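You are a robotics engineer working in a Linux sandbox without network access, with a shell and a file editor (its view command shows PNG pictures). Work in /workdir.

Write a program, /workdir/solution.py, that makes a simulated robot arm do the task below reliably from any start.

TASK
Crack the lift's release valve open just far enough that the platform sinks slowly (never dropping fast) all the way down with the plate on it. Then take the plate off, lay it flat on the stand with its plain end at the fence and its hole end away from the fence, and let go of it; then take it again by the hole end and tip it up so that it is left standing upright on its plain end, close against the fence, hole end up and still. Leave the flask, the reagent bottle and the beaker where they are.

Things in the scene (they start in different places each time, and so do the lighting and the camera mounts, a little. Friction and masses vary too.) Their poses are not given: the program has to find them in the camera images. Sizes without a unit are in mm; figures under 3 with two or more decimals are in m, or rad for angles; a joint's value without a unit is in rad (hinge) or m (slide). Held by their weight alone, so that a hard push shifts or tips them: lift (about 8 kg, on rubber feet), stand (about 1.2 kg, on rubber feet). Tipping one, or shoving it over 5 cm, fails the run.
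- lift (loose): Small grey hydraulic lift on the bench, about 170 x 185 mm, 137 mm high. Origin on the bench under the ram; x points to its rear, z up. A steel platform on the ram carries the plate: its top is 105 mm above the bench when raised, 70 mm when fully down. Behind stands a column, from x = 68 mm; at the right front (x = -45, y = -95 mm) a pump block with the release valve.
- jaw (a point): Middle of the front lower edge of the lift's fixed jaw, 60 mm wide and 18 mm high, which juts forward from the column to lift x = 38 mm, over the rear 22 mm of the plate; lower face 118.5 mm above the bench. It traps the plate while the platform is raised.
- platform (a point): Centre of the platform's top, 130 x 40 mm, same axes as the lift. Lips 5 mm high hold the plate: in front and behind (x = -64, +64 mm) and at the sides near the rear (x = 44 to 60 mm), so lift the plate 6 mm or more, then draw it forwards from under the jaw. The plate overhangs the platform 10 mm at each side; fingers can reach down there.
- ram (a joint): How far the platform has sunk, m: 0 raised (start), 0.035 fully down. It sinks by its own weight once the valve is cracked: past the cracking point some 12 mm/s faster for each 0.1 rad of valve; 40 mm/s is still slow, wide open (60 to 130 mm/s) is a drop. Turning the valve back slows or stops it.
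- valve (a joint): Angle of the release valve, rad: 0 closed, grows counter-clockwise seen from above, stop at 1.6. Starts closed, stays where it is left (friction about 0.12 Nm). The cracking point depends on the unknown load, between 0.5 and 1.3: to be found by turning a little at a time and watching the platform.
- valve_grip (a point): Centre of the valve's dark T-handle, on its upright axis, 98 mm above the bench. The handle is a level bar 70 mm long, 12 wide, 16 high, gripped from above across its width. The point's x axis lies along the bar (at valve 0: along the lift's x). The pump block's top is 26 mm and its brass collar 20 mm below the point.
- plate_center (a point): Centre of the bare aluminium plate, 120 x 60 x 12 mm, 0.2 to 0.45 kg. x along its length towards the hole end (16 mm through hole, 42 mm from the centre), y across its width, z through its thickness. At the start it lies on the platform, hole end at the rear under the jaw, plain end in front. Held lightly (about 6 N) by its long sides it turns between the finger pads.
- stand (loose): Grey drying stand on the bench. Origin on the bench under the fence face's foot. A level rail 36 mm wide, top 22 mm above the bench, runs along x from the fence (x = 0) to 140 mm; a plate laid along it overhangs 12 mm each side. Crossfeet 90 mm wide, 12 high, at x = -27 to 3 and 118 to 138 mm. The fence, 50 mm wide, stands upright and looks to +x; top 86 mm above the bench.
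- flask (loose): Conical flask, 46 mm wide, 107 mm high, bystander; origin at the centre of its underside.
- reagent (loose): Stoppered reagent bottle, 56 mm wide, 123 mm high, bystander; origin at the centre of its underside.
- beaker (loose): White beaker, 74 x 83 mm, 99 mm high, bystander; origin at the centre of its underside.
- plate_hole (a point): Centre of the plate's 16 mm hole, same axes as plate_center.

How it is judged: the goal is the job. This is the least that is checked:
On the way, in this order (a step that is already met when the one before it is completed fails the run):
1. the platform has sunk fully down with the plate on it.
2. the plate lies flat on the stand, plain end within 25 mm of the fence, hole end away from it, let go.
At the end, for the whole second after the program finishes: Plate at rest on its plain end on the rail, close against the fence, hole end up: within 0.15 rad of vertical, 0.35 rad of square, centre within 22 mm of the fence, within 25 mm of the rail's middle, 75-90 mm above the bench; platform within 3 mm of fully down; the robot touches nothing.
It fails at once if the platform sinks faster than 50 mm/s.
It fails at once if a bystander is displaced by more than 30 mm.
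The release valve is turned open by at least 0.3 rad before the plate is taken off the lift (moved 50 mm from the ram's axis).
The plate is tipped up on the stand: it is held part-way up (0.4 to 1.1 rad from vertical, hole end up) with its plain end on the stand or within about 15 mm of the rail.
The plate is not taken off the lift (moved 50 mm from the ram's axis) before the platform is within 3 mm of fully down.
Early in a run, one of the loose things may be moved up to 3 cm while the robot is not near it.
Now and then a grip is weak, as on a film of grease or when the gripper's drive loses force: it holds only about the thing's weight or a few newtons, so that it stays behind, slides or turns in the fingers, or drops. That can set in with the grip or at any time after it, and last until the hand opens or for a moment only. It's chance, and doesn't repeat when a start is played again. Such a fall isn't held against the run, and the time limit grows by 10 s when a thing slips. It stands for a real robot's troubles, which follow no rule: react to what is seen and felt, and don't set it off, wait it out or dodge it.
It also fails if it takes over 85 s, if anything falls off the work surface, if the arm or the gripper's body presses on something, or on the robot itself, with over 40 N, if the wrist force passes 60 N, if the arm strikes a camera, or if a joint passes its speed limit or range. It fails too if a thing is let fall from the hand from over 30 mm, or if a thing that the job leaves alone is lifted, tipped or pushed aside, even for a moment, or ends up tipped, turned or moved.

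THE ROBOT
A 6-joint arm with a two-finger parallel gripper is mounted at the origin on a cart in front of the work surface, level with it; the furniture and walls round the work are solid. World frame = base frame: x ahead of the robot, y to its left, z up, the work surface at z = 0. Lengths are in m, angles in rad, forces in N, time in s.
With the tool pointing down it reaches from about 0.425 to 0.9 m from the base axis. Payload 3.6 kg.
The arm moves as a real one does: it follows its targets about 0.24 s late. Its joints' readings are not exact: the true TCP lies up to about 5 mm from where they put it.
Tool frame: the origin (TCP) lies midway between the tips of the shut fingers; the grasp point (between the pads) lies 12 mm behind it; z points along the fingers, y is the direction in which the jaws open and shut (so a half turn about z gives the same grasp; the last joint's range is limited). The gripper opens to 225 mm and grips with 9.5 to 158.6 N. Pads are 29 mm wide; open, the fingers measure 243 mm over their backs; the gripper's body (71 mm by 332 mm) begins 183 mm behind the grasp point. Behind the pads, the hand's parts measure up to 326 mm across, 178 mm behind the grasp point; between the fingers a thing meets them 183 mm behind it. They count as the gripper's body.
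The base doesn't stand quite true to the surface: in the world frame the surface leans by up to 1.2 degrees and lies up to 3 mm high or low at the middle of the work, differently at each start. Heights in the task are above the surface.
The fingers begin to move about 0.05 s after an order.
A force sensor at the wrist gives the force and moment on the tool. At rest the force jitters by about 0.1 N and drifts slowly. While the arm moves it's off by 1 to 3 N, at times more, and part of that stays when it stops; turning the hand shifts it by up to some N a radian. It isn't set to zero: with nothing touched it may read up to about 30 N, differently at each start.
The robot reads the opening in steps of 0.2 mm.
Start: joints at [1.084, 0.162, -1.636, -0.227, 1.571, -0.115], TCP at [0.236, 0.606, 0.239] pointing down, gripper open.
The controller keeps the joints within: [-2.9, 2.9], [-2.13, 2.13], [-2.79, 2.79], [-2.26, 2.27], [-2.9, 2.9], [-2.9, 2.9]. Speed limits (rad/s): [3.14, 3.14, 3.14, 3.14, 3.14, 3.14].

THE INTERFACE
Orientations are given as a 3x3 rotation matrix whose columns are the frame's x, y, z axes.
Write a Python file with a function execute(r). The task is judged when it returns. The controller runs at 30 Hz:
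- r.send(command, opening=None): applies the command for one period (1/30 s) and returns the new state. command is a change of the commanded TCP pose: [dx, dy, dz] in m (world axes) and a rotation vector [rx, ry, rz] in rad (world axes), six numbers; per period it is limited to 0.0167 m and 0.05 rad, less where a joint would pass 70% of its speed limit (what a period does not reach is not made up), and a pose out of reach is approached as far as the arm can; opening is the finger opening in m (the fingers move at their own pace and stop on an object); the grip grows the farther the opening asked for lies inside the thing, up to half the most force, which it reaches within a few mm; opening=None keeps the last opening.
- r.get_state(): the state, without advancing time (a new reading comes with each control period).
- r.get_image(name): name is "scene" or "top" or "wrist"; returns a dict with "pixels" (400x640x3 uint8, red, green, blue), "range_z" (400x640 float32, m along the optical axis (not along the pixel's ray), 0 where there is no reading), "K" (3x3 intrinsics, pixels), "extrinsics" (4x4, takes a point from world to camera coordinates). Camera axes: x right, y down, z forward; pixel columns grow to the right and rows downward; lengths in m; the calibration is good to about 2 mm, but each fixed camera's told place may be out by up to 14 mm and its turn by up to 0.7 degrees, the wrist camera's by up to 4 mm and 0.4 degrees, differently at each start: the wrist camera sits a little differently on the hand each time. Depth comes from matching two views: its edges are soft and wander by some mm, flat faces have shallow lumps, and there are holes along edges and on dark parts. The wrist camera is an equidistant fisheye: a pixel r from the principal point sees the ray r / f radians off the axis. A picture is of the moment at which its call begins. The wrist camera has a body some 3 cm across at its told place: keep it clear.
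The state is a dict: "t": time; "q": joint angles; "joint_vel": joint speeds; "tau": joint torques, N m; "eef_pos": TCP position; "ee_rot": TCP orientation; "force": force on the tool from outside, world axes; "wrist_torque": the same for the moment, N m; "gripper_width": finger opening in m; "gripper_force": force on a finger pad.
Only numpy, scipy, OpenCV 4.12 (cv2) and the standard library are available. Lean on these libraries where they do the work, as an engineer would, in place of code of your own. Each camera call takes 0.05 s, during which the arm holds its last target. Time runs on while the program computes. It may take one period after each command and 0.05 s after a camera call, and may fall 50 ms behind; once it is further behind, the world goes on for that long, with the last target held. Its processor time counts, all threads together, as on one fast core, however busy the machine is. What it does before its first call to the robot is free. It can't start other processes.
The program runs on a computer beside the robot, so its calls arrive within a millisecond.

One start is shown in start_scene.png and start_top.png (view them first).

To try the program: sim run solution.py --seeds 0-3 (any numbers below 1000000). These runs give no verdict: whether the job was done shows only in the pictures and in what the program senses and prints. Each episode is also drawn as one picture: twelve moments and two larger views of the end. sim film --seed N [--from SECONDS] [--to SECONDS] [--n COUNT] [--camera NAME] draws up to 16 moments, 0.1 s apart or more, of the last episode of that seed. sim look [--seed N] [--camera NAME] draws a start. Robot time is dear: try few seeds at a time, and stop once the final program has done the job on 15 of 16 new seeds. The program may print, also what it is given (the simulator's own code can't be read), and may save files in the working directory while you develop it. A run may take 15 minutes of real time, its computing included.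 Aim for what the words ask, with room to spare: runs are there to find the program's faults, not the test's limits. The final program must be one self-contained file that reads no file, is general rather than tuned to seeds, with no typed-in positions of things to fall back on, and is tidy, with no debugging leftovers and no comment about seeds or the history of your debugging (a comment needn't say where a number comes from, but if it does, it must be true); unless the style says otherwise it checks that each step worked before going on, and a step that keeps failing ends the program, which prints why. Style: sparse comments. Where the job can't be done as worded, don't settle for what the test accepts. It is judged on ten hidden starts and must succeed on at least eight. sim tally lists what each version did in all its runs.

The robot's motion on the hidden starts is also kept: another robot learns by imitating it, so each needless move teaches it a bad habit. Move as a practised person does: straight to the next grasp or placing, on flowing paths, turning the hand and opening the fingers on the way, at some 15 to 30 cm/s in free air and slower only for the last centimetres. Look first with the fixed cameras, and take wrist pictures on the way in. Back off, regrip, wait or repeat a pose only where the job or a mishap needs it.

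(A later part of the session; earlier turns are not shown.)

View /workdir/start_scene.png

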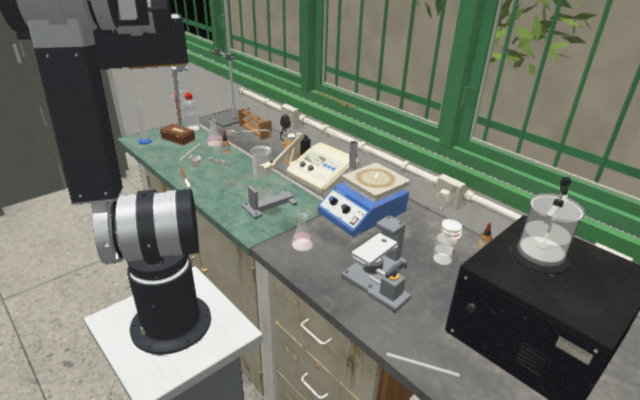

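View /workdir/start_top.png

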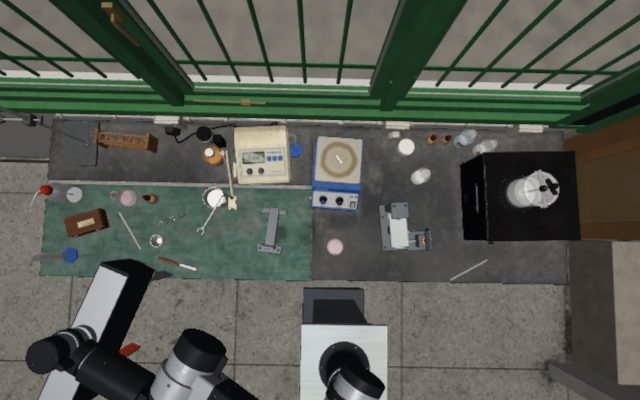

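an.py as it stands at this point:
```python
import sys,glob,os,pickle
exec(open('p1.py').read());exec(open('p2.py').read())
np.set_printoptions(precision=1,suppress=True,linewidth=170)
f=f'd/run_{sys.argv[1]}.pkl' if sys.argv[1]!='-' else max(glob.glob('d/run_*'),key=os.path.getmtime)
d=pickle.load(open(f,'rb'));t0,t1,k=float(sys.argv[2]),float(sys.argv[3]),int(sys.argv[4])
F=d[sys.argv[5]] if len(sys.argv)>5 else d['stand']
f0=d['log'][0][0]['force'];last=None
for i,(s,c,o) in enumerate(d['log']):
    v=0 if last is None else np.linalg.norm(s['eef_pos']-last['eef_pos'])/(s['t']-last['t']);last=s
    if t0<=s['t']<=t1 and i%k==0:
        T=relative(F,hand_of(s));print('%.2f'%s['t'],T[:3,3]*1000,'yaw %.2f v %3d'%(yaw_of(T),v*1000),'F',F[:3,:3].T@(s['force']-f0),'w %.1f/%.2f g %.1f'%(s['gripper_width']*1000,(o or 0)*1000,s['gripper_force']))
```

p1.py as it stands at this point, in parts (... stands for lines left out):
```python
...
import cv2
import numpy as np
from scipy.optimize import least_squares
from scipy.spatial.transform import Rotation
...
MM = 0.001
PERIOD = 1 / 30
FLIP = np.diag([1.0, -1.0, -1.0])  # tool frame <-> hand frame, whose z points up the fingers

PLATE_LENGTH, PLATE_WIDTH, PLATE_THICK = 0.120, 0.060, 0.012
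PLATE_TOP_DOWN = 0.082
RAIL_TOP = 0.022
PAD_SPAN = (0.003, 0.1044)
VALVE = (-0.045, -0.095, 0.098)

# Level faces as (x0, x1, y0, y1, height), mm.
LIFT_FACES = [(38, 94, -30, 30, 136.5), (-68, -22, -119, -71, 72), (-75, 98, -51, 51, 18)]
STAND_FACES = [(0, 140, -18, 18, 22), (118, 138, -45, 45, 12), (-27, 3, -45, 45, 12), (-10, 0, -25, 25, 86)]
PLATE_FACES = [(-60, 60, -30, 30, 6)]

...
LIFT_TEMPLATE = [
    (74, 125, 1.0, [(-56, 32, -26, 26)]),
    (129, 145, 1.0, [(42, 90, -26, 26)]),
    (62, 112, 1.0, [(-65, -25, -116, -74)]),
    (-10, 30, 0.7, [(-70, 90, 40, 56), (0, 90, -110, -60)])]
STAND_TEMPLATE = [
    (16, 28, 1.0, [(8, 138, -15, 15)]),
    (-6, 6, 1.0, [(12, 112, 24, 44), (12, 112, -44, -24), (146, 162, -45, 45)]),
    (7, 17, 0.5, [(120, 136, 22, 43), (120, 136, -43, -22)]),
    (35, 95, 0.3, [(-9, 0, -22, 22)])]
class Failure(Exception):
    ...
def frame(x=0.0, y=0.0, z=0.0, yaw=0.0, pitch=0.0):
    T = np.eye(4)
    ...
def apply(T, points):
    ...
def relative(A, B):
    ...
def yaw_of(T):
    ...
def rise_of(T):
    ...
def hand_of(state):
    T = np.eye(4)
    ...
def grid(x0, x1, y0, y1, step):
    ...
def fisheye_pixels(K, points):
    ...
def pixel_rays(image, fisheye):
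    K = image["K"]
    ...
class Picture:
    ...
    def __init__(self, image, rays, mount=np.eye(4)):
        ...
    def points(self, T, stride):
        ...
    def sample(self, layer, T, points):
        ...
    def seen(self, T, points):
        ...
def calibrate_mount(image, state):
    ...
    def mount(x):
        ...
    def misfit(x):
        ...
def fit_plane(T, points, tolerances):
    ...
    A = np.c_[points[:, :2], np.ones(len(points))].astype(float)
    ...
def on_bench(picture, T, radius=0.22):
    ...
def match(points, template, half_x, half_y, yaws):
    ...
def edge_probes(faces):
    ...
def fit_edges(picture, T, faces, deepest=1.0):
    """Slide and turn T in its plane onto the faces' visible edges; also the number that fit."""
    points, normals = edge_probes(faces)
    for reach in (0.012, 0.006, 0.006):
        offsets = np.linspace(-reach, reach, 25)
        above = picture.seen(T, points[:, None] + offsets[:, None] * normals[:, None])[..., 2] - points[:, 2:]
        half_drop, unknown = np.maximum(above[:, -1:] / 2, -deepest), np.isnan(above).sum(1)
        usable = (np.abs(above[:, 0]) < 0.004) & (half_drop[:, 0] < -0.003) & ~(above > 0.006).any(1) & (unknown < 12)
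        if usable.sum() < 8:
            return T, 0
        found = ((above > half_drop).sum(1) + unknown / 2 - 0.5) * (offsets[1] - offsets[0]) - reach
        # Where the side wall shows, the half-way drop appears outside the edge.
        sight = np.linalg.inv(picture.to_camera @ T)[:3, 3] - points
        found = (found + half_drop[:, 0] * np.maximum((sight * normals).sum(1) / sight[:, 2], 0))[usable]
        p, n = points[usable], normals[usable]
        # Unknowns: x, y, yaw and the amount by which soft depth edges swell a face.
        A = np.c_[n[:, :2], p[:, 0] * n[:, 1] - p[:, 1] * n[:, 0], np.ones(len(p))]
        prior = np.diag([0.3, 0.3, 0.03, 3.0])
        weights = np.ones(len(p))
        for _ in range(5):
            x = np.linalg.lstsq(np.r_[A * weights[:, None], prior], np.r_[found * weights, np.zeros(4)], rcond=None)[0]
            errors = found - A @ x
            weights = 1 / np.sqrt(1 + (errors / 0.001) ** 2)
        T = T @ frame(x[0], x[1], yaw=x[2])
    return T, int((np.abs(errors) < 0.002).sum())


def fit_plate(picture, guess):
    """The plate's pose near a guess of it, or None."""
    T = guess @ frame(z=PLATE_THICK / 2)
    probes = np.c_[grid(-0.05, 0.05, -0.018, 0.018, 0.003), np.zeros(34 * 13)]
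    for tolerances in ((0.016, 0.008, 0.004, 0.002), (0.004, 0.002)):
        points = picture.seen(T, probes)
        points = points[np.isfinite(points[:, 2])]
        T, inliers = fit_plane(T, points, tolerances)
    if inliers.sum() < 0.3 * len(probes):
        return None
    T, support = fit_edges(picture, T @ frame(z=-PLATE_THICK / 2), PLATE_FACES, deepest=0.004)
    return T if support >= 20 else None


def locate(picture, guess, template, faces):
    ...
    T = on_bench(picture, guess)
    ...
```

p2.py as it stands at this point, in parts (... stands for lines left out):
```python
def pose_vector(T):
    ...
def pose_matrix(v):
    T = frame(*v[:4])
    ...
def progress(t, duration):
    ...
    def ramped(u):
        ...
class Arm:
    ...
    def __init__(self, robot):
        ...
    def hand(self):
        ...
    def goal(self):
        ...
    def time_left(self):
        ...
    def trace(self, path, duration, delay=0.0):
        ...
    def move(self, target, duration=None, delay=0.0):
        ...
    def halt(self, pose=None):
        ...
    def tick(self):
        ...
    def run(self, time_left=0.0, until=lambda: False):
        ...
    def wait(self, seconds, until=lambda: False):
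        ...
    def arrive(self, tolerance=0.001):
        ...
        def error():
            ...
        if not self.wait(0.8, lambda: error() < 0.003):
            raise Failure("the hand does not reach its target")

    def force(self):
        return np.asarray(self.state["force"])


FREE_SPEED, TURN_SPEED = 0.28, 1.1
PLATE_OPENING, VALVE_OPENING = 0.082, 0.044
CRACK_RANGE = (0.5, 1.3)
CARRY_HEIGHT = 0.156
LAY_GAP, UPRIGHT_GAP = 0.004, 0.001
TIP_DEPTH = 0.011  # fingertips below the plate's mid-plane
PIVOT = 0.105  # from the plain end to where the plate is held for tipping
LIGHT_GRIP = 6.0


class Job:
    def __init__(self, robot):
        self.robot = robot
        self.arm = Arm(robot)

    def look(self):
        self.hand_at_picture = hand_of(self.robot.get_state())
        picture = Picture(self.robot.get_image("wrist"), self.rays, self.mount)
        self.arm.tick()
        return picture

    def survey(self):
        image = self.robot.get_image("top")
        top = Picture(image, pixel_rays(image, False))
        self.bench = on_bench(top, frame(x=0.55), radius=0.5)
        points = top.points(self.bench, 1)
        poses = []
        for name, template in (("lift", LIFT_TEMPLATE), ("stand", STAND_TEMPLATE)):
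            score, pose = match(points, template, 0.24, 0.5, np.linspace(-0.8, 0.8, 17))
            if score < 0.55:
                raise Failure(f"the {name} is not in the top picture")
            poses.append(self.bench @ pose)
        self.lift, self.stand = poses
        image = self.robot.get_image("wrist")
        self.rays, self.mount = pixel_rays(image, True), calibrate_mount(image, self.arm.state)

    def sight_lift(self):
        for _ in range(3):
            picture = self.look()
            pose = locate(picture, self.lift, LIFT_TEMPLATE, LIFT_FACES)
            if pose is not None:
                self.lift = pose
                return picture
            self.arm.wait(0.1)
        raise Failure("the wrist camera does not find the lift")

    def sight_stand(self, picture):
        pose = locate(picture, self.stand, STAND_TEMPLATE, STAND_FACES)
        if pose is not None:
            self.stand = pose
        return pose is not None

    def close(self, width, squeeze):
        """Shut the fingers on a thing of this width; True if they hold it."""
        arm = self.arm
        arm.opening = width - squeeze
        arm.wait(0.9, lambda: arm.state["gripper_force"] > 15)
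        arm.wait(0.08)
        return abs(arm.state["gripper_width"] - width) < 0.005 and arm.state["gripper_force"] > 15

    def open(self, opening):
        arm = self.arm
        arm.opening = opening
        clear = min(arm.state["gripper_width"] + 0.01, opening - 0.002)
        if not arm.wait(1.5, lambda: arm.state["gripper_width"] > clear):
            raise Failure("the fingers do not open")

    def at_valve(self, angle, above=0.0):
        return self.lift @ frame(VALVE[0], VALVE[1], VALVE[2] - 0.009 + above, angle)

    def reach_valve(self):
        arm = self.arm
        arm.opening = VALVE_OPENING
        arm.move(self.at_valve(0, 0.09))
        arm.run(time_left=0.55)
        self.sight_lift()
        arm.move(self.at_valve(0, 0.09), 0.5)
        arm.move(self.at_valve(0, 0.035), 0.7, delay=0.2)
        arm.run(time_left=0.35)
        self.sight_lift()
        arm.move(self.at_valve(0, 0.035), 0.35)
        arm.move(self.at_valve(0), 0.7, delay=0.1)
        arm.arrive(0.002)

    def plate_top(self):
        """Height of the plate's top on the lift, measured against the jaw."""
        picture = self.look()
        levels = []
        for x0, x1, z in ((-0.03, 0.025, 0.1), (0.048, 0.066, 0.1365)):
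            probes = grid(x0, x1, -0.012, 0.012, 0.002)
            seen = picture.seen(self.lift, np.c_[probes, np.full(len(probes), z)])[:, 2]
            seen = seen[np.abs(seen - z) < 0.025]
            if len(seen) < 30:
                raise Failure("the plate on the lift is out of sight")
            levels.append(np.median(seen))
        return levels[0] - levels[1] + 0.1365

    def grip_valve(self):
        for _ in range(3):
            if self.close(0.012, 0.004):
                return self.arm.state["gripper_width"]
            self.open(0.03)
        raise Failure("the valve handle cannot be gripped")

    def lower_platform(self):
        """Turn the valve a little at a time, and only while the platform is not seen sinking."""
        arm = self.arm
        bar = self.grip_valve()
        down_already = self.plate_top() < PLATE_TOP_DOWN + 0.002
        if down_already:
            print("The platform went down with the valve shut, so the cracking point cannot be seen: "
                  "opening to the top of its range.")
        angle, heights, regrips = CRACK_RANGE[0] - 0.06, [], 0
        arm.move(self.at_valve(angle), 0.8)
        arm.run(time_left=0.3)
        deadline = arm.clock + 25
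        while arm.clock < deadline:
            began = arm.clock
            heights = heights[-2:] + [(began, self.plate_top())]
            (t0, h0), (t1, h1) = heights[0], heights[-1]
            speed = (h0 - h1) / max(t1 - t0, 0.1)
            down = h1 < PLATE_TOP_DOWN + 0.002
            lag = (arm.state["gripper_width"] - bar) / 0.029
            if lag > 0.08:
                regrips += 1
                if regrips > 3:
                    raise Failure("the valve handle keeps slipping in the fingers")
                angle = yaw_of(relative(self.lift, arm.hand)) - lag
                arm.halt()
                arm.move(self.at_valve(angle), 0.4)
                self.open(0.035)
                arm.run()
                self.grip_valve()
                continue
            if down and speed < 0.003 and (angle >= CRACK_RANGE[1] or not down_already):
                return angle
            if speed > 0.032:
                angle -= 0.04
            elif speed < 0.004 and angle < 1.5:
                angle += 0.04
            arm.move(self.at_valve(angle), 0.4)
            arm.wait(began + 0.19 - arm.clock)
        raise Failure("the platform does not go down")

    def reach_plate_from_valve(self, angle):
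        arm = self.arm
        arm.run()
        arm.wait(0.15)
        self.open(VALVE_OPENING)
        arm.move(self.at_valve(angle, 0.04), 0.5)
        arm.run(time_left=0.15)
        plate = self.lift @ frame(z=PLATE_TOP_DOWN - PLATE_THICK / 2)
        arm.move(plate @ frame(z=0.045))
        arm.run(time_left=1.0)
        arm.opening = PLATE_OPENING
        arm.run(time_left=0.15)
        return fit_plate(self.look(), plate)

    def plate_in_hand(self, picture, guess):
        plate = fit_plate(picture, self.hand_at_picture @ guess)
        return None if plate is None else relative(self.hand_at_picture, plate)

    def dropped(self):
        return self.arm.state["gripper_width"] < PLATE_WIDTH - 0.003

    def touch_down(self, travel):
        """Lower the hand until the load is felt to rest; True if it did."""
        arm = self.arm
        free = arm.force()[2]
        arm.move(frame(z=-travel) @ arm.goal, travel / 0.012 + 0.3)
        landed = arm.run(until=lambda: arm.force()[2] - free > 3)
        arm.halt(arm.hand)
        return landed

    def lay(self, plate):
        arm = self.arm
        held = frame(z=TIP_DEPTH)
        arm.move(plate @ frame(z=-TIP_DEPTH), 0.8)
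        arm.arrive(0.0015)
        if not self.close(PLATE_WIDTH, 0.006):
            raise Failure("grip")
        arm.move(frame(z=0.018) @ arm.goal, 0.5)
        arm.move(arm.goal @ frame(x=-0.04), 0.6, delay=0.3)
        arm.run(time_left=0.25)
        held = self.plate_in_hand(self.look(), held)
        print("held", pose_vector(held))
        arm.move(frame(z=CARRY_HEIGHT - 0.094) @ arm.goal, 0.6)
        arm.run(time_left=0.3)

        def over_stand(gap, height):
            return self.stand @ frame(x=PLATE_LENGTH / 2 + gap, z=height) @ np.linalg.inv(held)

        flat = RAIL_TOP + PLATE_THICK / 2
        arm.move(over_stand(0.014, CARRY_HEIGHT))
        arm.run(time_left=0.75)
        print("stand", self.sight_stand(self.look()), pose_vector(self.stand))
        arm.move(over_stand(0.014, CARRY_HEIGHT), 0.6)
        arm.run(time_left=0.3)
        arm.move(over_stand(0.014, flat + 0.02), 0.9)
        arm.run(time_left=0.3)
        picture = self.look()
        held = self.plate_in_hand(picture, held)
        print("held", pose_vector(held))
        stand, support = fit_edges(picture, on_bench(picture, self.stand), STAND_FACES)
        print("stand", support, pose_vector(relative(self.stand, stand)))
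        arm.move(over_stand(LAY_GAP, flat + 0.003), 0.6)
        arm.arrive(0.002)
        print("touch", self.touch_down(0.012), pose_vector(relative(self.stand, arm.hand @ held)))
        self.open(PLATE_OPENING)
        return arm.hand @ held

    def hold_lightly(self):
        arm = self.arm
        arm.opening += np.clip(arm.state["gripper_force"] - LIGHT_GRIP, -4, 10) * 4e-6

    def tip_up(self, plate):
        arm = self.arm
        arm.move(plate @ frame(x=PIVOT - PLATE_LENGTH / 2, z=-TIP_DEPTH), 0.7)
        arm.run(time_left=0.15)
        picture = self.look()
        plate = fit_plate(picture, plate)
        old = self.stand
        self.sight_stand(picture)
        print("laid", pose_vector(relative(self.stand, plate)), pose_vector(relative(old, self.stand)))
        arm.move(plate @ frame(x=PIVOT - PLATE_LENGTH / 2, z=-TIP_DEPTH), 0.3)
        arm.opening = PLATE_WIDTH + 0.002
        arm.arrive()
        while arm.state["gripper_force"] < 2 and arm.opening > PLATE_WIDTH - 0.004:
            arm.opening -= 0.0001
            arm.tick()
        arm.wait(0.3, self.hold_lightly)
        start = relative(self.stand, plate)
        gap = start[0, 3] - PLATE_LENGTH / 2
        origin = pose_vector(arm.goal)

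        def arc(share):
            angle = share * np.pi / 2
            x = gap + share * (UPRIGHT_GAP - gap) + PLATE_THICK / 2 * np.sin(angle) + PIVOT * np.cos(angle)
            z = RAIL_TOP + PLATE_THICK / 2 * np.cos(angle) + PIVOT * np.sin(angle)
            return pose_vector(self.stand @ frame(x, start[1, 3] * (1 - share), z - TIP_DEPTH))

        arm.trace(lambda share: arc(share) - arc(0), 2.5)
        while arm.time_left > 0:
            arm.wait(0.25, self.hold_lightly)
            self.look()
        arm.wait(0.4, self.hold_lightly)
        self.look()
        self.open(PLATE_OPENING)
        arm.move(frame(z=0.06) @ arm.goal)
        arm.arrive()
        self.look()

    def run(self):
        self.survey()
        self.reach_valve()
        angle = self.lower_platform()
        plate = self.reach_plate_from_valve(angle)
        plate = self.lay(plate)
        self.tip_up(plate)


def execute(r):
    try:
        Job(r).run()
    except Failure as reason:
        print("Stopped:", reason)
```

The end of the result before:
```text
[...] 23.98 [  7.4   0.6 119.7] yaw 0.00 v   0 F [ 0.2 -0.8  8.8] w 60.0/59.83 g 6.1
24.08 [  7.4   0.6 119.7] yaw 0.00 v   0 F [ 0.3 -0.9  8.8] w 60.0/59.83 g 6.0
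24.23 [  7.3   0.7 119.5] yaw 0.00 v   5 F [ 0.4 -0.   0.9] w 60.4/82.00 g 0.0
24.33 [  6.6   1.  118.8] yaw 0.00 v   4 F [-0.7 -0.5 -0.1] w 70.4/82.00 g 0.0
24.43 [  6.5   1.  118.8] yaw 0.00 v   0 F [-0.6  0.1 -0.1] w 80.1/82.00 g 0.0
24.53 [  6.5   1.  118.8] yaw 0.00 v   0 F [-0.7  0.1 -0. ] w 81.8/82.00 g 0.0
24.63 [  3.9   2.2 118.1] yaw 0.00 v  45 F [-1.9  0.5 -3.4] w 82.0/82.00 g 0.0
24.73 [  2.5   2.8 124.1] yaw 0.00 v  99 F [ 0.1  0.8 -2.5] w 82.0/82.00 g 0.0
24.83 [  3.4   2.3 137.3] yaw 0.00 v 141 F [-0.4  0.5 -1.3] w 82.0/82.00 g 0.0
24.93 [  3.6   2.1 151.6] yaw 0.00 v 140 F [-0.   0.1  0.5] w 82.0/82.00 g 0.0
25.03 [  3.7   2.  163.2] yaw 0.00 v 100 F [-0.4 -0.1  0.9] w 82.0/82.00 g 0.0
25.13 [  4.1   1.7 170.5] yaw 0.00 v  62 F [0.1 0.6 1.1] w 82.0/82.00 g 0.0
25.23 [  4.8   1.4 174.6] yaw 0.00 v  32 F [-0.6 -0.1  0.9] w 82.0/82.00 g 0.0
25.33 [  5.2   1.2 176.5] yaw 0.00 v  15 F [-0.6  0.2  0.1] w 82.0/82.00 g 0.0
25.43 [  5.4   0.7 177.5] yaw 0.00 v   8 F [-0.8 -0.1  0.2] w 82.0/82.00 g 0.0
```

```bash
cd /workdir; cat > an2.py <<'E'
import sys,glob,os,pickle
exec(open('p1.py').read());exec(open('p2.py').read())
np.set_printoptions(precision=1,suppress=True,linewidth=170)
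f=f'd/run_{sys.argv[1]}.pkl' if sys.argv[1]!='-' else max(glob.glob('d/run_*'),key=os.path.getmtime)
d=pickle.load(open(f,'rb'));S=d['stand'];rays=pixel_rays(d['ims'][-1][2],True);o=[];o2=[]
for n,s,im in d['ims'][-14:]:
    pic=Picture(im,rays,d['mount']);p=pic.points(S,1);p=p[(np.abs(p[:,1])<.015)&(p[:,0]>-.03)&(p[:,0]<.15)&(p[:,2]<.16)]
    a=np.zeros((340,270,3),np.uint8);f=lambda x,z:(int((x+.03)*1500),int(300-z*1500))
    cv2.rectangle(a,f(0,.022),f(.14,0),(0,90,0));cv2.rectangle(a,f(-.01,.086),f(0,0),(0,90,0))
    for q in p[::3]:cv2.circle(a,f(q[0],q[2]),0,(255,255,255))
    h=relative(S,hand_of(s));cv2.circle(a,f(h[0,3],h[2,3]+.011),3,(0,0,255));cv2.putText(a,'%.2f'%s['t'],(5,20),0,.6,(0,255,255))
    o.append(np.vstack([a,im['pixels'][110:310,180:450,::-1]]))
cv2.imwrite('a.png',np.vstack([np.hstack(o[:7]),np.hstack(o[7:])]))
E
python3 an2.py -
```

View /workdir/a.png

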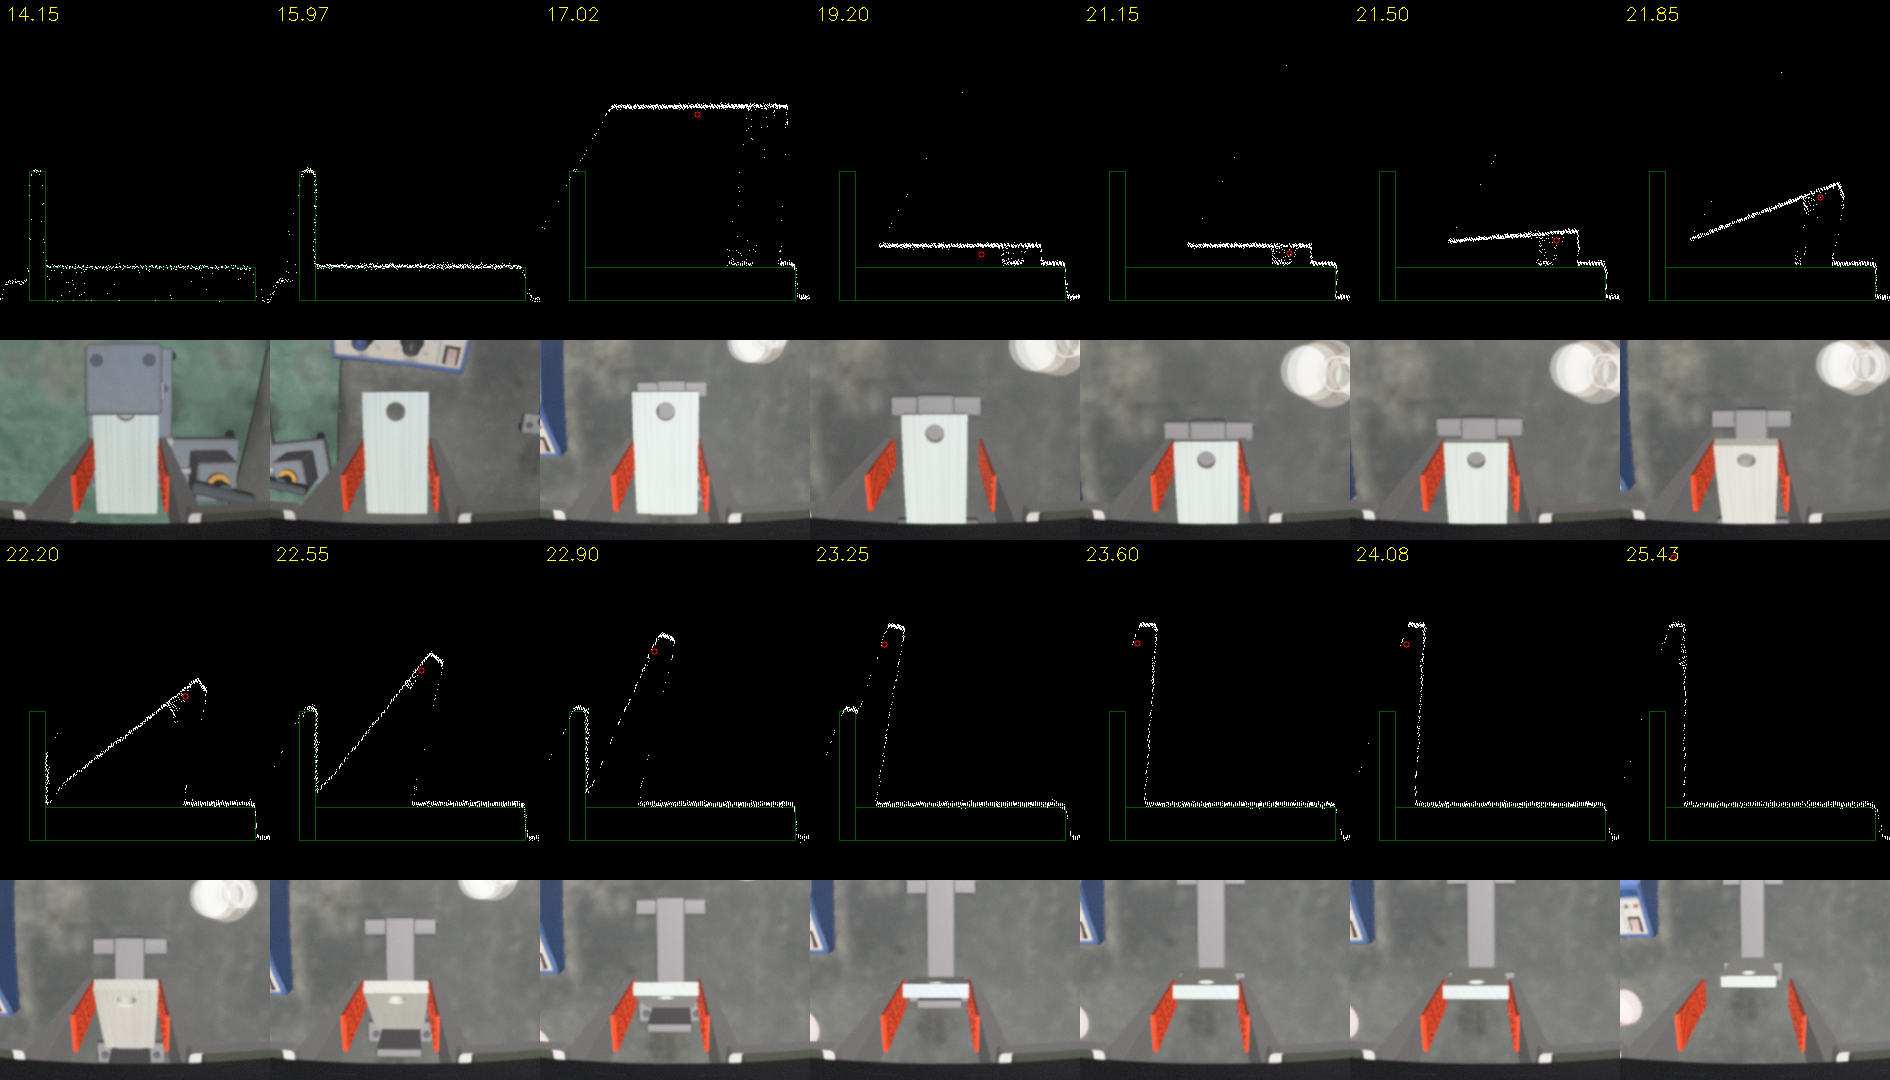

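```bash
cd /workdir; python3 - <<'E'
s=open('p1.py').read()
s=s.replace('''"""Slide and turn T in its plane onto the faces' visible edges; also the number that fit."""''','''"""T slid and turned in its plane onto the faces' visible edges, or None if too few fit."""''')
s=s.replace("            return T, 0\n","            return None\n")
s=s.replace("    return T, int((np.abs(errors) < 0.002).sum())\n",'''    ends, sides = np.abs(n[np.abs(errors) < 0.002, :2]).sum(0)
    return T if ends >= 6 and sides >= 16 and abs(x[3]) < 0.0035 else None
''')
a=s.index("    T, support = fit_edges(picture, T @ frame(z=-PLATE")
s=s[:a]+'''    return fit_edges(picture, T @ frame(z=-PLATE_THICK / 2), PLATE_FACES, deepest=0.004)


def hole_depth(picture, plate):
    probes = grid(0.038, 0.046, -0.004, 0.004, 0.002)
    heights = picture.seen(plate, np.c_[probes, np.full(len(probes), PLATE_THICK / 2)])[:, 2]
    return PLATE_THICK / 2 - np.percentile(np.nan_to_num(heights, nan=0.004), 30)


def search_plate(picture, bench):
    """The plate's pose wherever it lies face up in the picture, or None."""
    cloud = cv2.transform(picture.cloud, np.linalg.inv(bench)[:3])
    filled = np.nan_to_num(cloud)
    cloud = np.where(np.isnan(cloud), cv2.medianBlur(filled, 3), cloud)
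    normals = np.cross(cv2.Sobel(cloud, -1, 0, 1, ksize=5), cv2.Sobel(cloud, -1, 1, 0, ksize=5))
    level = np.abs(normals[..., 2]) > 0.75 * np.linalg.norm(normals, axis=2)
    level &= (cloud[..., 2] > 0.006) & (cloud[..., 2] < 0.2)
    _, labels, stats, _ = cv2.connectedComponentsWithStats(cv2.erode(level.astype(np.uint8), None), connectivity=4)
    for label in np.flatnonzero((stats[:, 4] > 500) & (stats[:, 4] < 12000)):
        points = cloud[labels == label].astype(float)
        centre = points.mean(0)
        x, _, z = np.linalg.svd(points[::5] - centre, full_matrices=False)[2]
        z = z * np.sign(z[2])
        T = frame(*centre)
        T[:3, :3] = np.c_[x, np.cross(z, x), z]
        (cx, cy), size, degrees = cv2.minAreaRect(apply(np.linalg.inv(T), points)[:, :2].astype(np.float32))
        if not (0.07 < max(size) < 0.13 and 0.04 < min(size) < 0.066):
            continue
        T = bench @ T @ frame(cx, cy, -PLATE_THICK / 2, np.radians(degrees + 90 * (size[0] < size[1])))
        hidden = max(PLATE_LENGTH - 0.006 - max(size), 0) / 2
        for shift in (0, hidden, -hidden):
            plate = fit_plate(picture, T @ frame(x=shift))
            if plate is not None:
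                plate = max(plate, plate @ frame(yaw=np.pi), key=lambda pose: hole_depth(picture, pose))
                if hole_depth(picture, plate) > 0.004:
                    return plate
    return None


def locate(picture, guess, template, faces):
    """Pose of the lift or the stand within 6 cm of a guess, or None."""
    T = on_bench(picture, guess)
    score, step = match(picture.points(T, 2), template, 0.06, 0.06, np.linspace(-0.3, 0.3, 11))
    return fit_edges(picture, T @ step, faces) if score > 0.6 else None


def crest(picture, stand):
    """Middle of the highest part of the plate on the stand, in the stand's frame, or None."""
    points = picture.points(stand, 1)
    x, y, z = points.T
    points = points[(x > -0.012) & (x < 0.15) & (np.abs(y) < 0.018) & (z < 0.165) & ((x > 0.004) | (z > 0.095))]
    if len(points) < 200:
        return None
    top = points[points[:, 2] > np.sort(points[:, 2])[-60] - 0.003]
    return np.median(top, axis=0)
'''
open('p1.py','w').write(s)

s=open('p2.py').read()
s=s[:s.index("FREE_SPEED, TURN_SPEED = ")]
s+='''class Job:
    def __init__(self, robot):
        self.robot = robot
        self.arm = Arm(robot)
        self.stand_sighted = False

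    def look(self):
        self.hand_at_picture = hand_of(self.robot.get_state())
        self.picture = Picture(self.robot.get_image("wrist"), self.rays, self.mount)
        self.arm.tick()
        return self.picture

    def survey(self):
        image = self.robot.get_image("top")
        top = Picture(image, pixel_rays(image, False))
        bench = on_bench(top, frame(x=0.55), radius=0.5)
        points = top.points(bench, 1)
        poses = []
        for name, template in (("lift", LIFT_TEMPLATE), ("stand", STAND_TEMPLATE)):
            score, pose = match(points, template, 0.24, 0.5, np.linspace(-0.8, 0.8, 17))
            if score < 0.55:
                raise Failure(f"the {name} is not in the top picture")
            poses.append(bench @ pose)
        self.lift, self.stand = poses
        image = self.robot.get_image("wrist")
        self.rays, self.mount = pixel_rays(image, True), calibrate_mount(image, self.arm.state)

    def sight_lift(self):
        for _ in range(4):
            pose = locate(self.look(), self.lift, LIFT_TEMPLATE, LIFT_FACES)
            if pose is not None:
                self.lift = pose
                return
            self.arm.wait(0.1)
        raise Failure("the wrist camera does not find the lift")

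    def sight_stand(self):
        pose = locate(self.picture, self.stand, STAND_TEMPLATE, STAND_FACES)
        if pose is not None:
            self.stand, self.stand_sighted = pose, True

    def touch_up_stand(self):
        """Refresh the stand's pose from close by, where the plate may hide most of it."""
        self.stand = on_bench(self.picture, self.stand)
        pose = fit_edges(self.picture, self.stand, STAND_FACES)
        if pose is not None:
            x, y = relative(self.stand, pose @ frame(x=0.13))[:2, 3]
            self.stand = self.stand @ frame(x - 0.13, y)

    def close(self, width):
        """Shut the fingers on a thing of this width; True if they hold it firmly."""
        arm = self.arm
        arm.opening = width - 0.006
        firm = arm.wait(0.7, lambda: arm.state["gripper_force"] > 30)
        return firm and abs(arm.state["gripper_width"] - width) < 0.005

    def open(self, opening):
        arm = self.arm
        arm.opening = opening
        clear = min(arm.state["gripper_width"] + 0.008, opening - 0.002)
        if not arm.wait(1.5, lambda: arm.state["gripper_width"] > clear):
            raise Failure("the fingers do not open")

    def descend(self, target, duration, delay=0.0):
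        """Bring the open fingers down round a thing; False, and back off, if they land on something."""
        arm = self.arm
        free = arm.force()[2]
        arm.move(target, duration, delay)

        def blocked():
            return arm.force()[2] - free > 12

        if not (arm.run(until=blocked) or arm.wait(0.15, blocked)):
            arm.arrive(0.003)
            return True
        arm.halt(arm.hand)
        arm.move(frame(z=0.04) @ arm.hand)
        arm.arrive(0.003)
        return False

    # The valve

    def at_valve(self, angle, above=0.0):
        return self.lift @ frame(VALVE[0], VALVE[1], VALVE[2] - 0.009 + above, angle)

    def reach_valve(self):
        arm = self.arm
        arm.opening = VALVE_OPENING
        arm.move(self.at_valve(0, 0.09))
        arm.run(time_left=0.55)
        self.sight_lift()
        arm.move(self.at_valve(0, 0.09), 0.5)
        arm.move(self.at_valve(0, 0.035), 0.7, delay=0.2)
        arm.run(time_left=0.35)
        for _ in range(2):
            self.sight_lift()
            arm.move(self.at_valve(0, 0.035), 0.35)
            if self.descend(self.at_valve(0), 0.7, delay=0.1):
                return
        raise Failure("the fingers cannot get down round the valve handle")

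    def grip_valve(self):
        for _ in range(3):
            if self.close(0.012):
                self.arm.wait(0.06)
                return self.arm.state["gripper_width"]
            self.open(0.03)
        raise Failure("the valve handle cannot be gripped")

    def plate_top(self):
        """Height of the plate's top on the lift, measured against the jaw's."""
        picture = self.look()
        levels = []
        for x0, x1, z in ((-0.03, 0.02, 0.1), (0.048, 0.066, JAW_TOP)):
            probes = grid(x0, x1, -0.012, 0.012, 0.002)
            seen = picture.seen(self.lift, np.c_[probes, np.full(len(probes), z)])[:, 2]
            seen = seen[np.abs(seen - z) < 0.025]
            if len(seen) < 30:
                raise Failure("the plate on the lift is out of sight")
            levels.append(np.median(seen))
        return levels[0] - levels[1] + JAW_TOP

    def lower_platform(self):
        """Turn the valve a little at a time, and only while the platform is not seen sinking."""
        arm = self.arm
        bar = self.grip_valve()
        down_already = self.plate_top() < PLATE_TOP_DOWN + 0.002
        if down_already:
            print("The platform has gone down with the valve shut, so the cracking point cannot be seen: "
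                  "opening the valve to the top of the cracking range.")
        angle, heights, regrips = CRACK_RANGE[0] - 0.06, [], 0
        arm.move(self.at_valve(angle), 0.8)
        arm.run(time_left=0.3)
        deadline = arm.clock + 25
        while arm.clock < deadline:
            heights = heights[-2:] + [(arm.clock, self.plate_top())]
            (t0, h0), (t1, h1) = heights[0], heights[-1]
            speed = (h0 - h1) / max(t1 - t0, 0.1)
            lag = (arm.state["gripper_width"] - bar) / PAD_WIDTH  # a handle left behind pries the pads apart
            if lag > 0.08:
                regrips += 1
                if regrips > 3:
                    raise Failure("the valve handle keeps slipping in the fingers")
                angle = yaw_of(relative(self.lift, arm.hand)) - lag
                arm.halt()
                arm.move(self.at_valve(angle), 0.4)
                self.open(VALVE_OPENING)
                arm.run()
                self.grip_valve()
                continue
            down = h1 < PLATE_TOP_DOWN + 0.002
            if down and speed < 0.004 and (angle >= CRACK_RANGE[1] or not down_already):
                return angle
            if speed > 0.032:
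                angle -= 0.04
            elif speed < 0.004 and angle < 1.5:
                angle += 0.04
            arm.move(self.at_valve(angle), 0.4)
            arm.wait(t1 + 0.19 - arm.clock)
        raise Failure("the platform does not go down")

    def seat(self):
        return self.lift @ frame(z=PLATE_TOP_DOWN - PLATE_THICK / 2)

    def leave_valve(self, angle):
        arm = self.arm
        arm.run()
        self.open(VALVE_OPENING)
        arm.move(self.at_valve(angle, 0.04), 0.5)
        arm.run(time_left=0.15)
        arm.move(self.seat() @ frame(z=0.045), 1.3)
        arm.run(time_left=0.85)
        arm.opening = PLATE_OPENING
        arm.run(time_left=0.2)

    # Finding and carrying the plate

    def spot_plate(self, *guesses):
        for guess in guesses:
            plate = fit_plate(self.picture, guess)
            if plate is not None:
                return plate
        return search_plate(self.picture, self.stand)

    def find_plate(self, guess):
        """Look from where the hand is; if the plate is not in sight, from higher up over the work."""
        arm = self.arm
        views = [frame(*F[:2, 3], 0.24) @ frame(x=-0.05) for F in (arm.hand, self.stand, self.lift)]
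        for view in [None] + views:
            if view is not None:
                self.travel(view)
                arm.arrive(0.005)
            self.look()
            plate = self.spot_plate(guess, self.seat(), self.on_rail(0.01))
            if plate is not None:
                return plate
        raise Failure("the plate is not to be found lying face up")

    def travel(self, target):
        """Start towards a hand pose, by way of the carrying height unless it is close."""
        arm = self.arm
        if np.linalg.norm((target - arm.goal)[:2, 3]) > 0.07:
            rise = CARRY_HEIGHT - arm.goal[2, 3]
            if rise > 0:
                arm.move(frame(z=rise) @ arm.goal)
                arm.run(time_left=0.25)
            arm.move(frame(z=max(CARRY_HEIGHT - target[2, 3], 0)) @ target)
            arm.run(time_left=0.25)
        arm.move(target)

    def on_rail(self, gap, above=0.0):
        return self.stand @ frame(x=PLATE_LENGTH / 2 + gap, z=RAIL_TOP + PLATE_THICK / 2 + above)

    def lies_at_fence(self, plate):
        off = relative(self.on_rail(0.008), plate)
        return (np.abs(off[:3, 3]) < (0.01, 0.008, 0.004)).all() and abs(yaw_of(off)) < 0.1 and off[2, 2] > 0.997

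    def lies_on_lift(self, plate):
        off = relative(self.seat(), plate)
        return (np.abs(off[:3, 3]) < (0.03, 0.015, 0.015)).all() and abs(yaw_of(off)) < 0.3

    def hand_for(self, target, most_tilt):
        """The hand pose nearest to the target that leans no more than this."""
        v = pose_vector(target)
        v[4:] /= max(1, np.linalg.norm(v[4:]) / most_tilt)
        return pose_matrix(v)

    def free_grasp(self, plate):
        """Hand pose on a fallen plate: near its middle, where the fingers have room at its sides."""
        points = self.picture.points(plate, 1)
        in_hand = apply(relative(self.hand_at_picture, plate), points)
        beside = (np.abs(points[:, 1]) > 0.037) & (np.abs(points[:, 1]) < 0.054) & (points[:, 2] < 0.15)
        points = points[beside & ((in_hand[:, 2] < -0.01) | (np.abs(in_hand[:, 0]) > 0.04))]
        options = []
        for x in np.linspace(-0.04, 0.04, 9):
            heights = np.sort(points[np.abs(points[:, 0] - x) < PAD_WIDTH / 2 + 0.003, 2])
            floor = heights[-25] if len(heights) > 60 else -PLATE_THICK / 2
            tips = max(floor + 0.0015, -TIP_DEPTH)
            options.append((max(tips, -0.004) + 0.08 * abs(x), x, tips))
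        _, x, tips = min(options)
        if tips > 0.002:
            raise Failure("the plate lies where the fingers cannot get at its sides")
        grasp = self.hand_for(plate @ frame(x=x, z=tips), 0.4)
        if np.cos(yaw_of(grasp) - np.arctan2(grasp[1, 3], grasp[0, 3])) < np.cos(2.8):
            raise Failure("the plate lies turned beyond the wrist's range")
        return grasp

    def pick(self, plate):
        """Grip the plate by its long sides; its pose in the hand, or None."""
        arm = self.arm
        grasp = plate @ frame(z=-TIP_DEPTH) if self.lies_on_lift(plate) else self.free_grasp(plate)
        off = relative(grasp, arm.goal)
        if np.linalg.norm(off[:2, 3]) > 0.012 or abs(yaw_of(off)) > 0.15:
            arm.move(frame(z=max(grasp[2, 3] + 0.05 - arm.goal[2, 3], 0)) @ arm.goal)
            arm.run(time_left=0.15)
            self.travel(grasp @ frame(z=0.06))
            arm.run()
            closer = fit_plate(self.look(), plate)
            if closer is not None:
                plate, grasp = closer, closer @ relative(plate, grasp)
        if self.descend(grasp, 0.8) and self.close(PLATE_WIDTH):
            held = relative(arm.hand, plate)
            return frame(held[0, 3], 0, held[2, 3], pitch=-rise_of(held))
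        self.open(PLATE_OPENING)
        return None

    def dropped(self):
        return self.arm.state["gripper_width"] < PLATE_WIDTH - 0.003

    def plate_in_hand(self, expected):
        self.look()
        plate = self.spot_plate(self.hand_at_picture @ expected)
        if plate is None:
            return None
        held = relative(self.hand_at_picture, plate)
        return frame(held[0, 3], 0, held[2, 3], pitch=-rise_of(held))

    def set_down(self, place, held):
        """Lower the plate onto a place by touch and let go; it stays in hand if nothing is felt."""
        arm = self.arm
        arm.move(self.hand_for(frame(z=0.002) @ place @ np.linalg.inv(held), 0.3), 0.6)
        if arm.run(until=self.dropped) or arm.wait(0.25, self.dropped):
            return
        free = arm.force()[2]
        arm.move(frame(z=-0.02) @ arm.goal, 1.7)
        arm.run(until=lambda: arm.force()[2] - free > 2.5 or self.dropped())
        arm.halt(arm.hand)

    def draw_from_lift(self, held):
        """Lift the plate over the lips and out from under the jaw; if it slips, put it back."""
        arm = self.arm
        arm.move(self.lift @ frame(x=0.002, z=0.018) @ relative(self.lift, arm.goal), 0.5)
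        arm.move(self.lift @ frame(x=-0.042) @ relative(self.lift, arm.goal), 0.6, delay=0.4)
        if arm.run(time_left=0.05, until=self.dropped):
            return None
        arm.move(frame(z=CARRY_HEIGHT - 0.094) @ arm.goal, 0.6)
        arm.wait(0.08)
        now = self.plate_in_hand(held)
        if self.dropped():
            return None
        if now is not None:
            slip = relative(held, now)
            if np.linalg.norm(slip[:3, 3]) < 0.005 and abs(rise_of(slip)) < 0.08:
                return now
            held = now
        print("The plate has slipped in the fingers: putting it back.")
        arm.halt()
        if relative(self.seat(), self.hand_at_picture @ held)[2, 3] > 0.004:
            arm.move(self.hand_for(self.seat() @ frame(x=-0.03, z=0.014) @ np.linalg.inv(held), 0.2), 0.4)
            arm.move(self.hand_for(self.seat() @ frame(z=0.012) @ np.linalg.inv(held), 0.2), 0.6, delay=0.3)
            arm.run(time_left=0.1)
            self.set_down(self.seat(), held)
        return None

    def carry(self, plate):
        """Take the plate to the stand and lay it there; True unless it was lost on the way."""
        arm = self.arm
        self.sight_stand()
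        held = self.pick(plate)
        if held is None:
            return False
        height = CARRY_HEIGHT - RAIL_TOP - PLATE_THICK / 2
        off = relative(self.on_rail(0.03), plate)
        if self.lies_on_lift(plate):
            held = self.draw_from_lift(held)
            if held is None:
                return False
        else:
            if (np.abs(off[:3, 3]) < (0.04, 0.03, 0.02)).all() and abs(yaw_of(off)) < 0.5:
                height = 0.025
            arm.move(frame(z=max(self.on_rail(0, height)[2, 3] - plate[2, 3], 0.02)) @ arm.goal)

        def over_rail(above):
            return self.hand_for(self.on_rail(0.014, above) @ np.linalg.inv(held), 0.3)

        if arm.run(time_left=0.3, until=self.dropped):
            return False
        arm.move(over_rail(height))
        if arm.run(time_left=0.75, until=self.dropped):
            return False
        self.look()
        self.sight_stand()
        if not self.stand_sighted:
            raise Failure("the wrist camera does not find the stand")
        arm.move(over_rail(height), 0.6)
        if arm.run(time_left=0.3, until=self.dropped):
            return False
        arm.move(over_rail(0.02), 0.9)
        if arm.run(time_left=0.5, until=self.dropped):
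            return False
        now = self.plate_in_hand(held)
        held = held if now is None else now
        self.touch_up_stand()
        arm.move(over_rail(0.02), 0.4)
        if arm.run(time_left=0.3, until=self.dropped):
            return False
        self.set_down(self.on_rail(LAY_GAP), held)
        return not self.dropped()

    def lay(self, plate):
        """One try at laying the plate on the stand; returns where it is expected to be."""
        arm = self.arm
        laid = self.carry(plate)
        arm.halt()
        self.open(PLATE_OPENING)
        if not laid:
            print("The plate did not stay in the fingers: looking for it.")
            arm.wait(0.3)
            return plate
        plate = self.on_rail(LAY_GAP)
        arm.move(self.end_grasp(plate), 0.7, delay=0.1)
        arm.run(time_left=0.2)
        return plate

    # Tipping the plate up

    def end_grasp(self, plate):
        return plate @ frame(x=END_GRIP - PLATE_LENGTH / 2, z=-TIP_DEPTH)

    def hold_lightly(self):
        """One step of the servo that keeps the pads' force at LIGHT_GRIP; True once it is there."""
        arm = self.arm
        excess = arm.state["gripper_force"] - LIGHT_GRIP
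        arm.opening = max(arm.opening + 5e-6 * min(excess, 10), PLATE_WIDTH - 0.0007)
        return abs(excess) < 1.5

    def keep_holding(self):
        self.hold_lightly()
        return False

    def swing(self, laid):
        """Hand pose as a function of the plate's angle, for a plate laid at this pose."""
        start = relative(self.stand, laid)
        gap, stand = start[0, 3] - PLATE_LENGTH / 2, self.stand
        along, across = END_GRIP + PAD_PIVOT[0], PLATE_THICK / 2 - TIP_DEPTH + PAD_PIVOT[1]

        def pose(angle):
            rest = 1 - angle / (np.pi / 2)
            x = gap * rest + (PLATE_THICK - across) * np.sin(angle) + along * np.cos(angle)
            z = RAIL_TOP + across * np.cos(angle) + along * np.sin(angle)
            y = start[1, 3] + (x - start[0, 3]) * np.tan(yaw_of(start))
            return pose_vector(stand @ frame(x - PAD_PIVOT[0], y * rest, z - PAD_PIVOT[1], yaw_of(start) * rest))

        return pose

    def standing_error(self):
        """How far the plate's upper end is from where it belongs, in the stand's frame."""
        self.look()
        self.touch_up_stand()
        top = crest(self.picture, self.stand)
        return np.full(3, np.inf) if top is None else top - (PLATE_THICK / 2, 0, RAIL_TOP + PLATE_LENGTH)

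    def raise_end(self, swing):
        """Swing the hole end up while watching it; True once the plate stands plumb in the fingers."""
        arm = self.arm
        arm.trace(lambda share: swing(share * np.pi / 2) - swing(0), 2.2)
        while not arm.wait(0.3, self.keep_holding) and arm.time_left > 0:
            top = crest(self.look(), self.stand)
            if top is None or top[2] < relative(self.stand, self.hand_at_picture)[2, 3] + 0.008:
                return False
        for _ in range(4):
            dx, _, dz = self.standing_error()
            print("stand err", dx, dz, relative(self.stand, self.hand_at_picture)[:3, 3], arm.force())
            if abs(dx) > 0.03 or abs(dz) > 0.015:
                return False
            if abs(dx) < 0.0025 and dz < 0.002:
                return True
            arm.move(self.stand @ frame(x=-dx, z=-max(dz, 0)) @ relative(self.stand, arm.hand), 0.3)
            arm.wait(0.55, self.keep_holding)
        return False

    def tip_up(self, plate):
        """One try at tipping the plate up; True if it is left standing."""
        arm = self.arm
        self.touch_up_stand()
        grasp = self.end_grasp(plate)
        if np.linalg.norm((grasp - arm.goal)[:3, 3]) > 0.012:
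            self.travel(frame(z=np.clip(arm.goal[2, 3] - grasp[2, 3], 0, 0.04)) @ grasp)
            arm.run(time_left=0.1)
            if not self.descend(grasp, 0.6):
                return False
        arm.move(grasp, 0.3)
        arm.opening = PLATE_WIDTH + 0.006
        arm.arrive(0.0015)
        arm.opening = PLATE_WIDTH - 0.0001
        arm.wait(0.5, lambda: arm.state["gripper_width"] < PLATE_WIDTH + 0.0005)
        if not arm.wait(1.2, self.hold_lightly):
            print("No proper grip on the hole end: taking it again.")
            self.open(PLATE_OPENING)
            return False
        swing = self.swing(plate)
        if not self.raise_end(swing):
            print("The plate did not follow the fingers up: starting the tip again.")
            arm.halt()
            if arm.state["gripper_force"] > 1:
                x, _, z = relative(self.stand, arm.goal)[:3, 3]
                angle = np.clip(np.arctan2(z + TIP_DEPTH - RAIL_TOP - PLATE_THICK / 2, x - 0.006), 0, np.pi / 2)
                arm.trace(lambda share: swing(angle * (1 - share)) - swing(angle), 0.6 + angle)
                arm.wait(arm.time_left + 0.25, self.keep_holding)
            self.open(PLATE_OPENING)
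            return False
        self.open(PLATE_OPENING)
        arm.move(frame(z=0.05) @ arm.goal)
        arm.arrive(0.003)
        dx, _, dz = self.standing_error()
        print("final", dx, dz)
        return abs(dx) < 0.008 and abs(dz) < 0.005

    def run(self):
        self.survey()
        self.reach_valve()
        self.leave_valve(self.lower_platform())
        plate = self.seat()
        for _ in range(8):
            plate = self.find_plate(plate)
            print("plate %.1f" % self.arm.state["t"], pose_vector(relative(self.on_rail(0), plate)))
            if not self.lies_at_fence(plate):
                plate = self.lay(plate)
            elif self.tip_up(plate):
                print("The plate stands upright against the fence.")
                return
        raise Failure("the plate keeps slipping or falling")


def execute(r):
    try:
        Job(r).run()
    except Failure as reason:
        print("Stopped:", reason)
'''
open('p2.py','w').write(s)
s=open('p1.py').read()
s=s.replace("PAD_SPAN = (0.003, 0.1044)\n","JAW_TOP = 0.1365\n").replace("0.098)\n",'''0.098)
CRACK_RANGE = (0.5, 1.3)

PAD_WIDTH = 0.029
PAD_SPAN = (0.003, 0.1044)  # the red pads' ends, up from the TCP
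PAD_PIVOT = (0.0035, 0.014)  # where a lightly held plate turns: ahead of and above the TCP
FREE_SPEED, TURN_SPEED = 0.28, 1.1
PLATE_OPENING, VALVE_OPENING = 0.082, 0.044
TIP_DEPTH = 0.012  # fingertips below the plate's mid-plane
END_GRIP = 0.104  # from the plain end to the fingers, for tipping
LIGHT_GRIP = 5.5
CARRY_HEIGHT = 0.156
LAY_GAP = 0.004
''',1)
open('p1.py','w').write(s)
E
cat > t2.py <<'E'
import sys,glob,os,pickle,time
exec(open('p1.py').read());exec(open('p2.py').read())
np.set_printoptions(precision=4,suppress=True,linewidth=170)
d=pickle.load(open('d/run_%s.pkl'%sys.argv[1],'rb'));S=d['stand'];rays=pixel_rays(d['ims'][-1][2],True)
for n,s,im in d['ims'][-17:]:
    pic=Picture(im,rays,d['mount']);t=time.time();p=search_plate(pic,S);t1=time.time();c=crest(pic,S);t2=time.time();e=fit_edges(pic,on_bench(pic,S),STAND_FACES)
    print('%.2f'%s['t'],None if p is None else pose_vector(relative(S,p)),c,None if e is None else pose_vector(relative(S,e))[:4],round(t1-t,3),round(t2-t1,3))
E
python3 t2.py 1571
```

```text
9.00 [-0.0892  0.4577  0.0752  0.2235 -0.0003 -0.0027] None None 0.088 0.011
9.22 [-0.0888  0.458   0.0752  0.2249 -0.0049 -0.0003] None None 0.042 0.007
11.77 None [0.0691 0.0016 0.0217] [-0.0004 -0.0015 -0.0004  0.0061] 0.07 0.009
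14.15 None [0.0697 0.002  0.0217] [-0.001  -0.0015 -0.0004  0.0015] 0.069 0.007
15.97 [-0.0355  0.217   0.1506  0.1098  0.0005  0.0067] [0.0709 0.0011 0.0224] [-0.      0.     -0.      0.0003] 0.061 0.008
17.02 [ 0.0759  0.0026  0.123  -0.0048 -0.0043 -0.0066] [ 0.0772 -0.0005  0.129 ] None 0.037 0.007
19.20 [ 0.0647  0.0002  0.0302  0.004   0.0019 -0.0008] [ 0.0709 -0.      0.0363] [ 0.0009 -0.0002  0.0017  0.0032] 0.039 0.009
21.15 [0.0645 0.0003 0.0303 0.0072 0.0005 0.0001] [ 0.0817 -0.0001  0.0363] [ 0.0012 -0.0007  0.0018  0.001 ] 0.046 0.007
21.50 [ 0.0624  0.0014  0.0352  0.0054  0.0028 -0.0803] [ 0.11   -0.0017  0.0452] [ 0.0011 -0.0018  0.0019  0.0124] 0.046 0.009
21.85 [ 0.0618  0.0024  0.051   0.003   0.007  -0.3616] [ 0.1127 -0.0014  0.0761] [ 0.0017 -0.0005  0.0018  0.0012] 0.037 0.007
22.20 None [ 0.1017 -0.0003  0.1056] [ 0.001  -0.0009  0.0018  0.0047] 0.031 0.008
22.55 None [ 0.0785 -0.0007  0.1226] [ 0.0009 -0.0005  0.0015  0.0031] 0.028 0.007
22.90 None [0.0539 0.0003 0.1356] [ 0.0014 -0.0003  0.0014  0.0025] 0.032 0.008
23.25 None [0.0277 0.0007 0.1423] [ 0.0011 -0.0004  0.0013  0.0055] 0.061 0.007
23.60 None [ 0.0156 -0.0001  0.1433] [ 0.0012  0.0002  0.0012 -0.0014] 0.028 0.008
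24.08 None [0.0142 0.     0.1434] [0.0008 0.0001 0.0013 0.003 ] 0.031 0.007
25.43 None [ 0.0084 -0.0013  0.1433] [ 0.0015  0.0001  0.0012 -0.0005] 0.034 0.009
```

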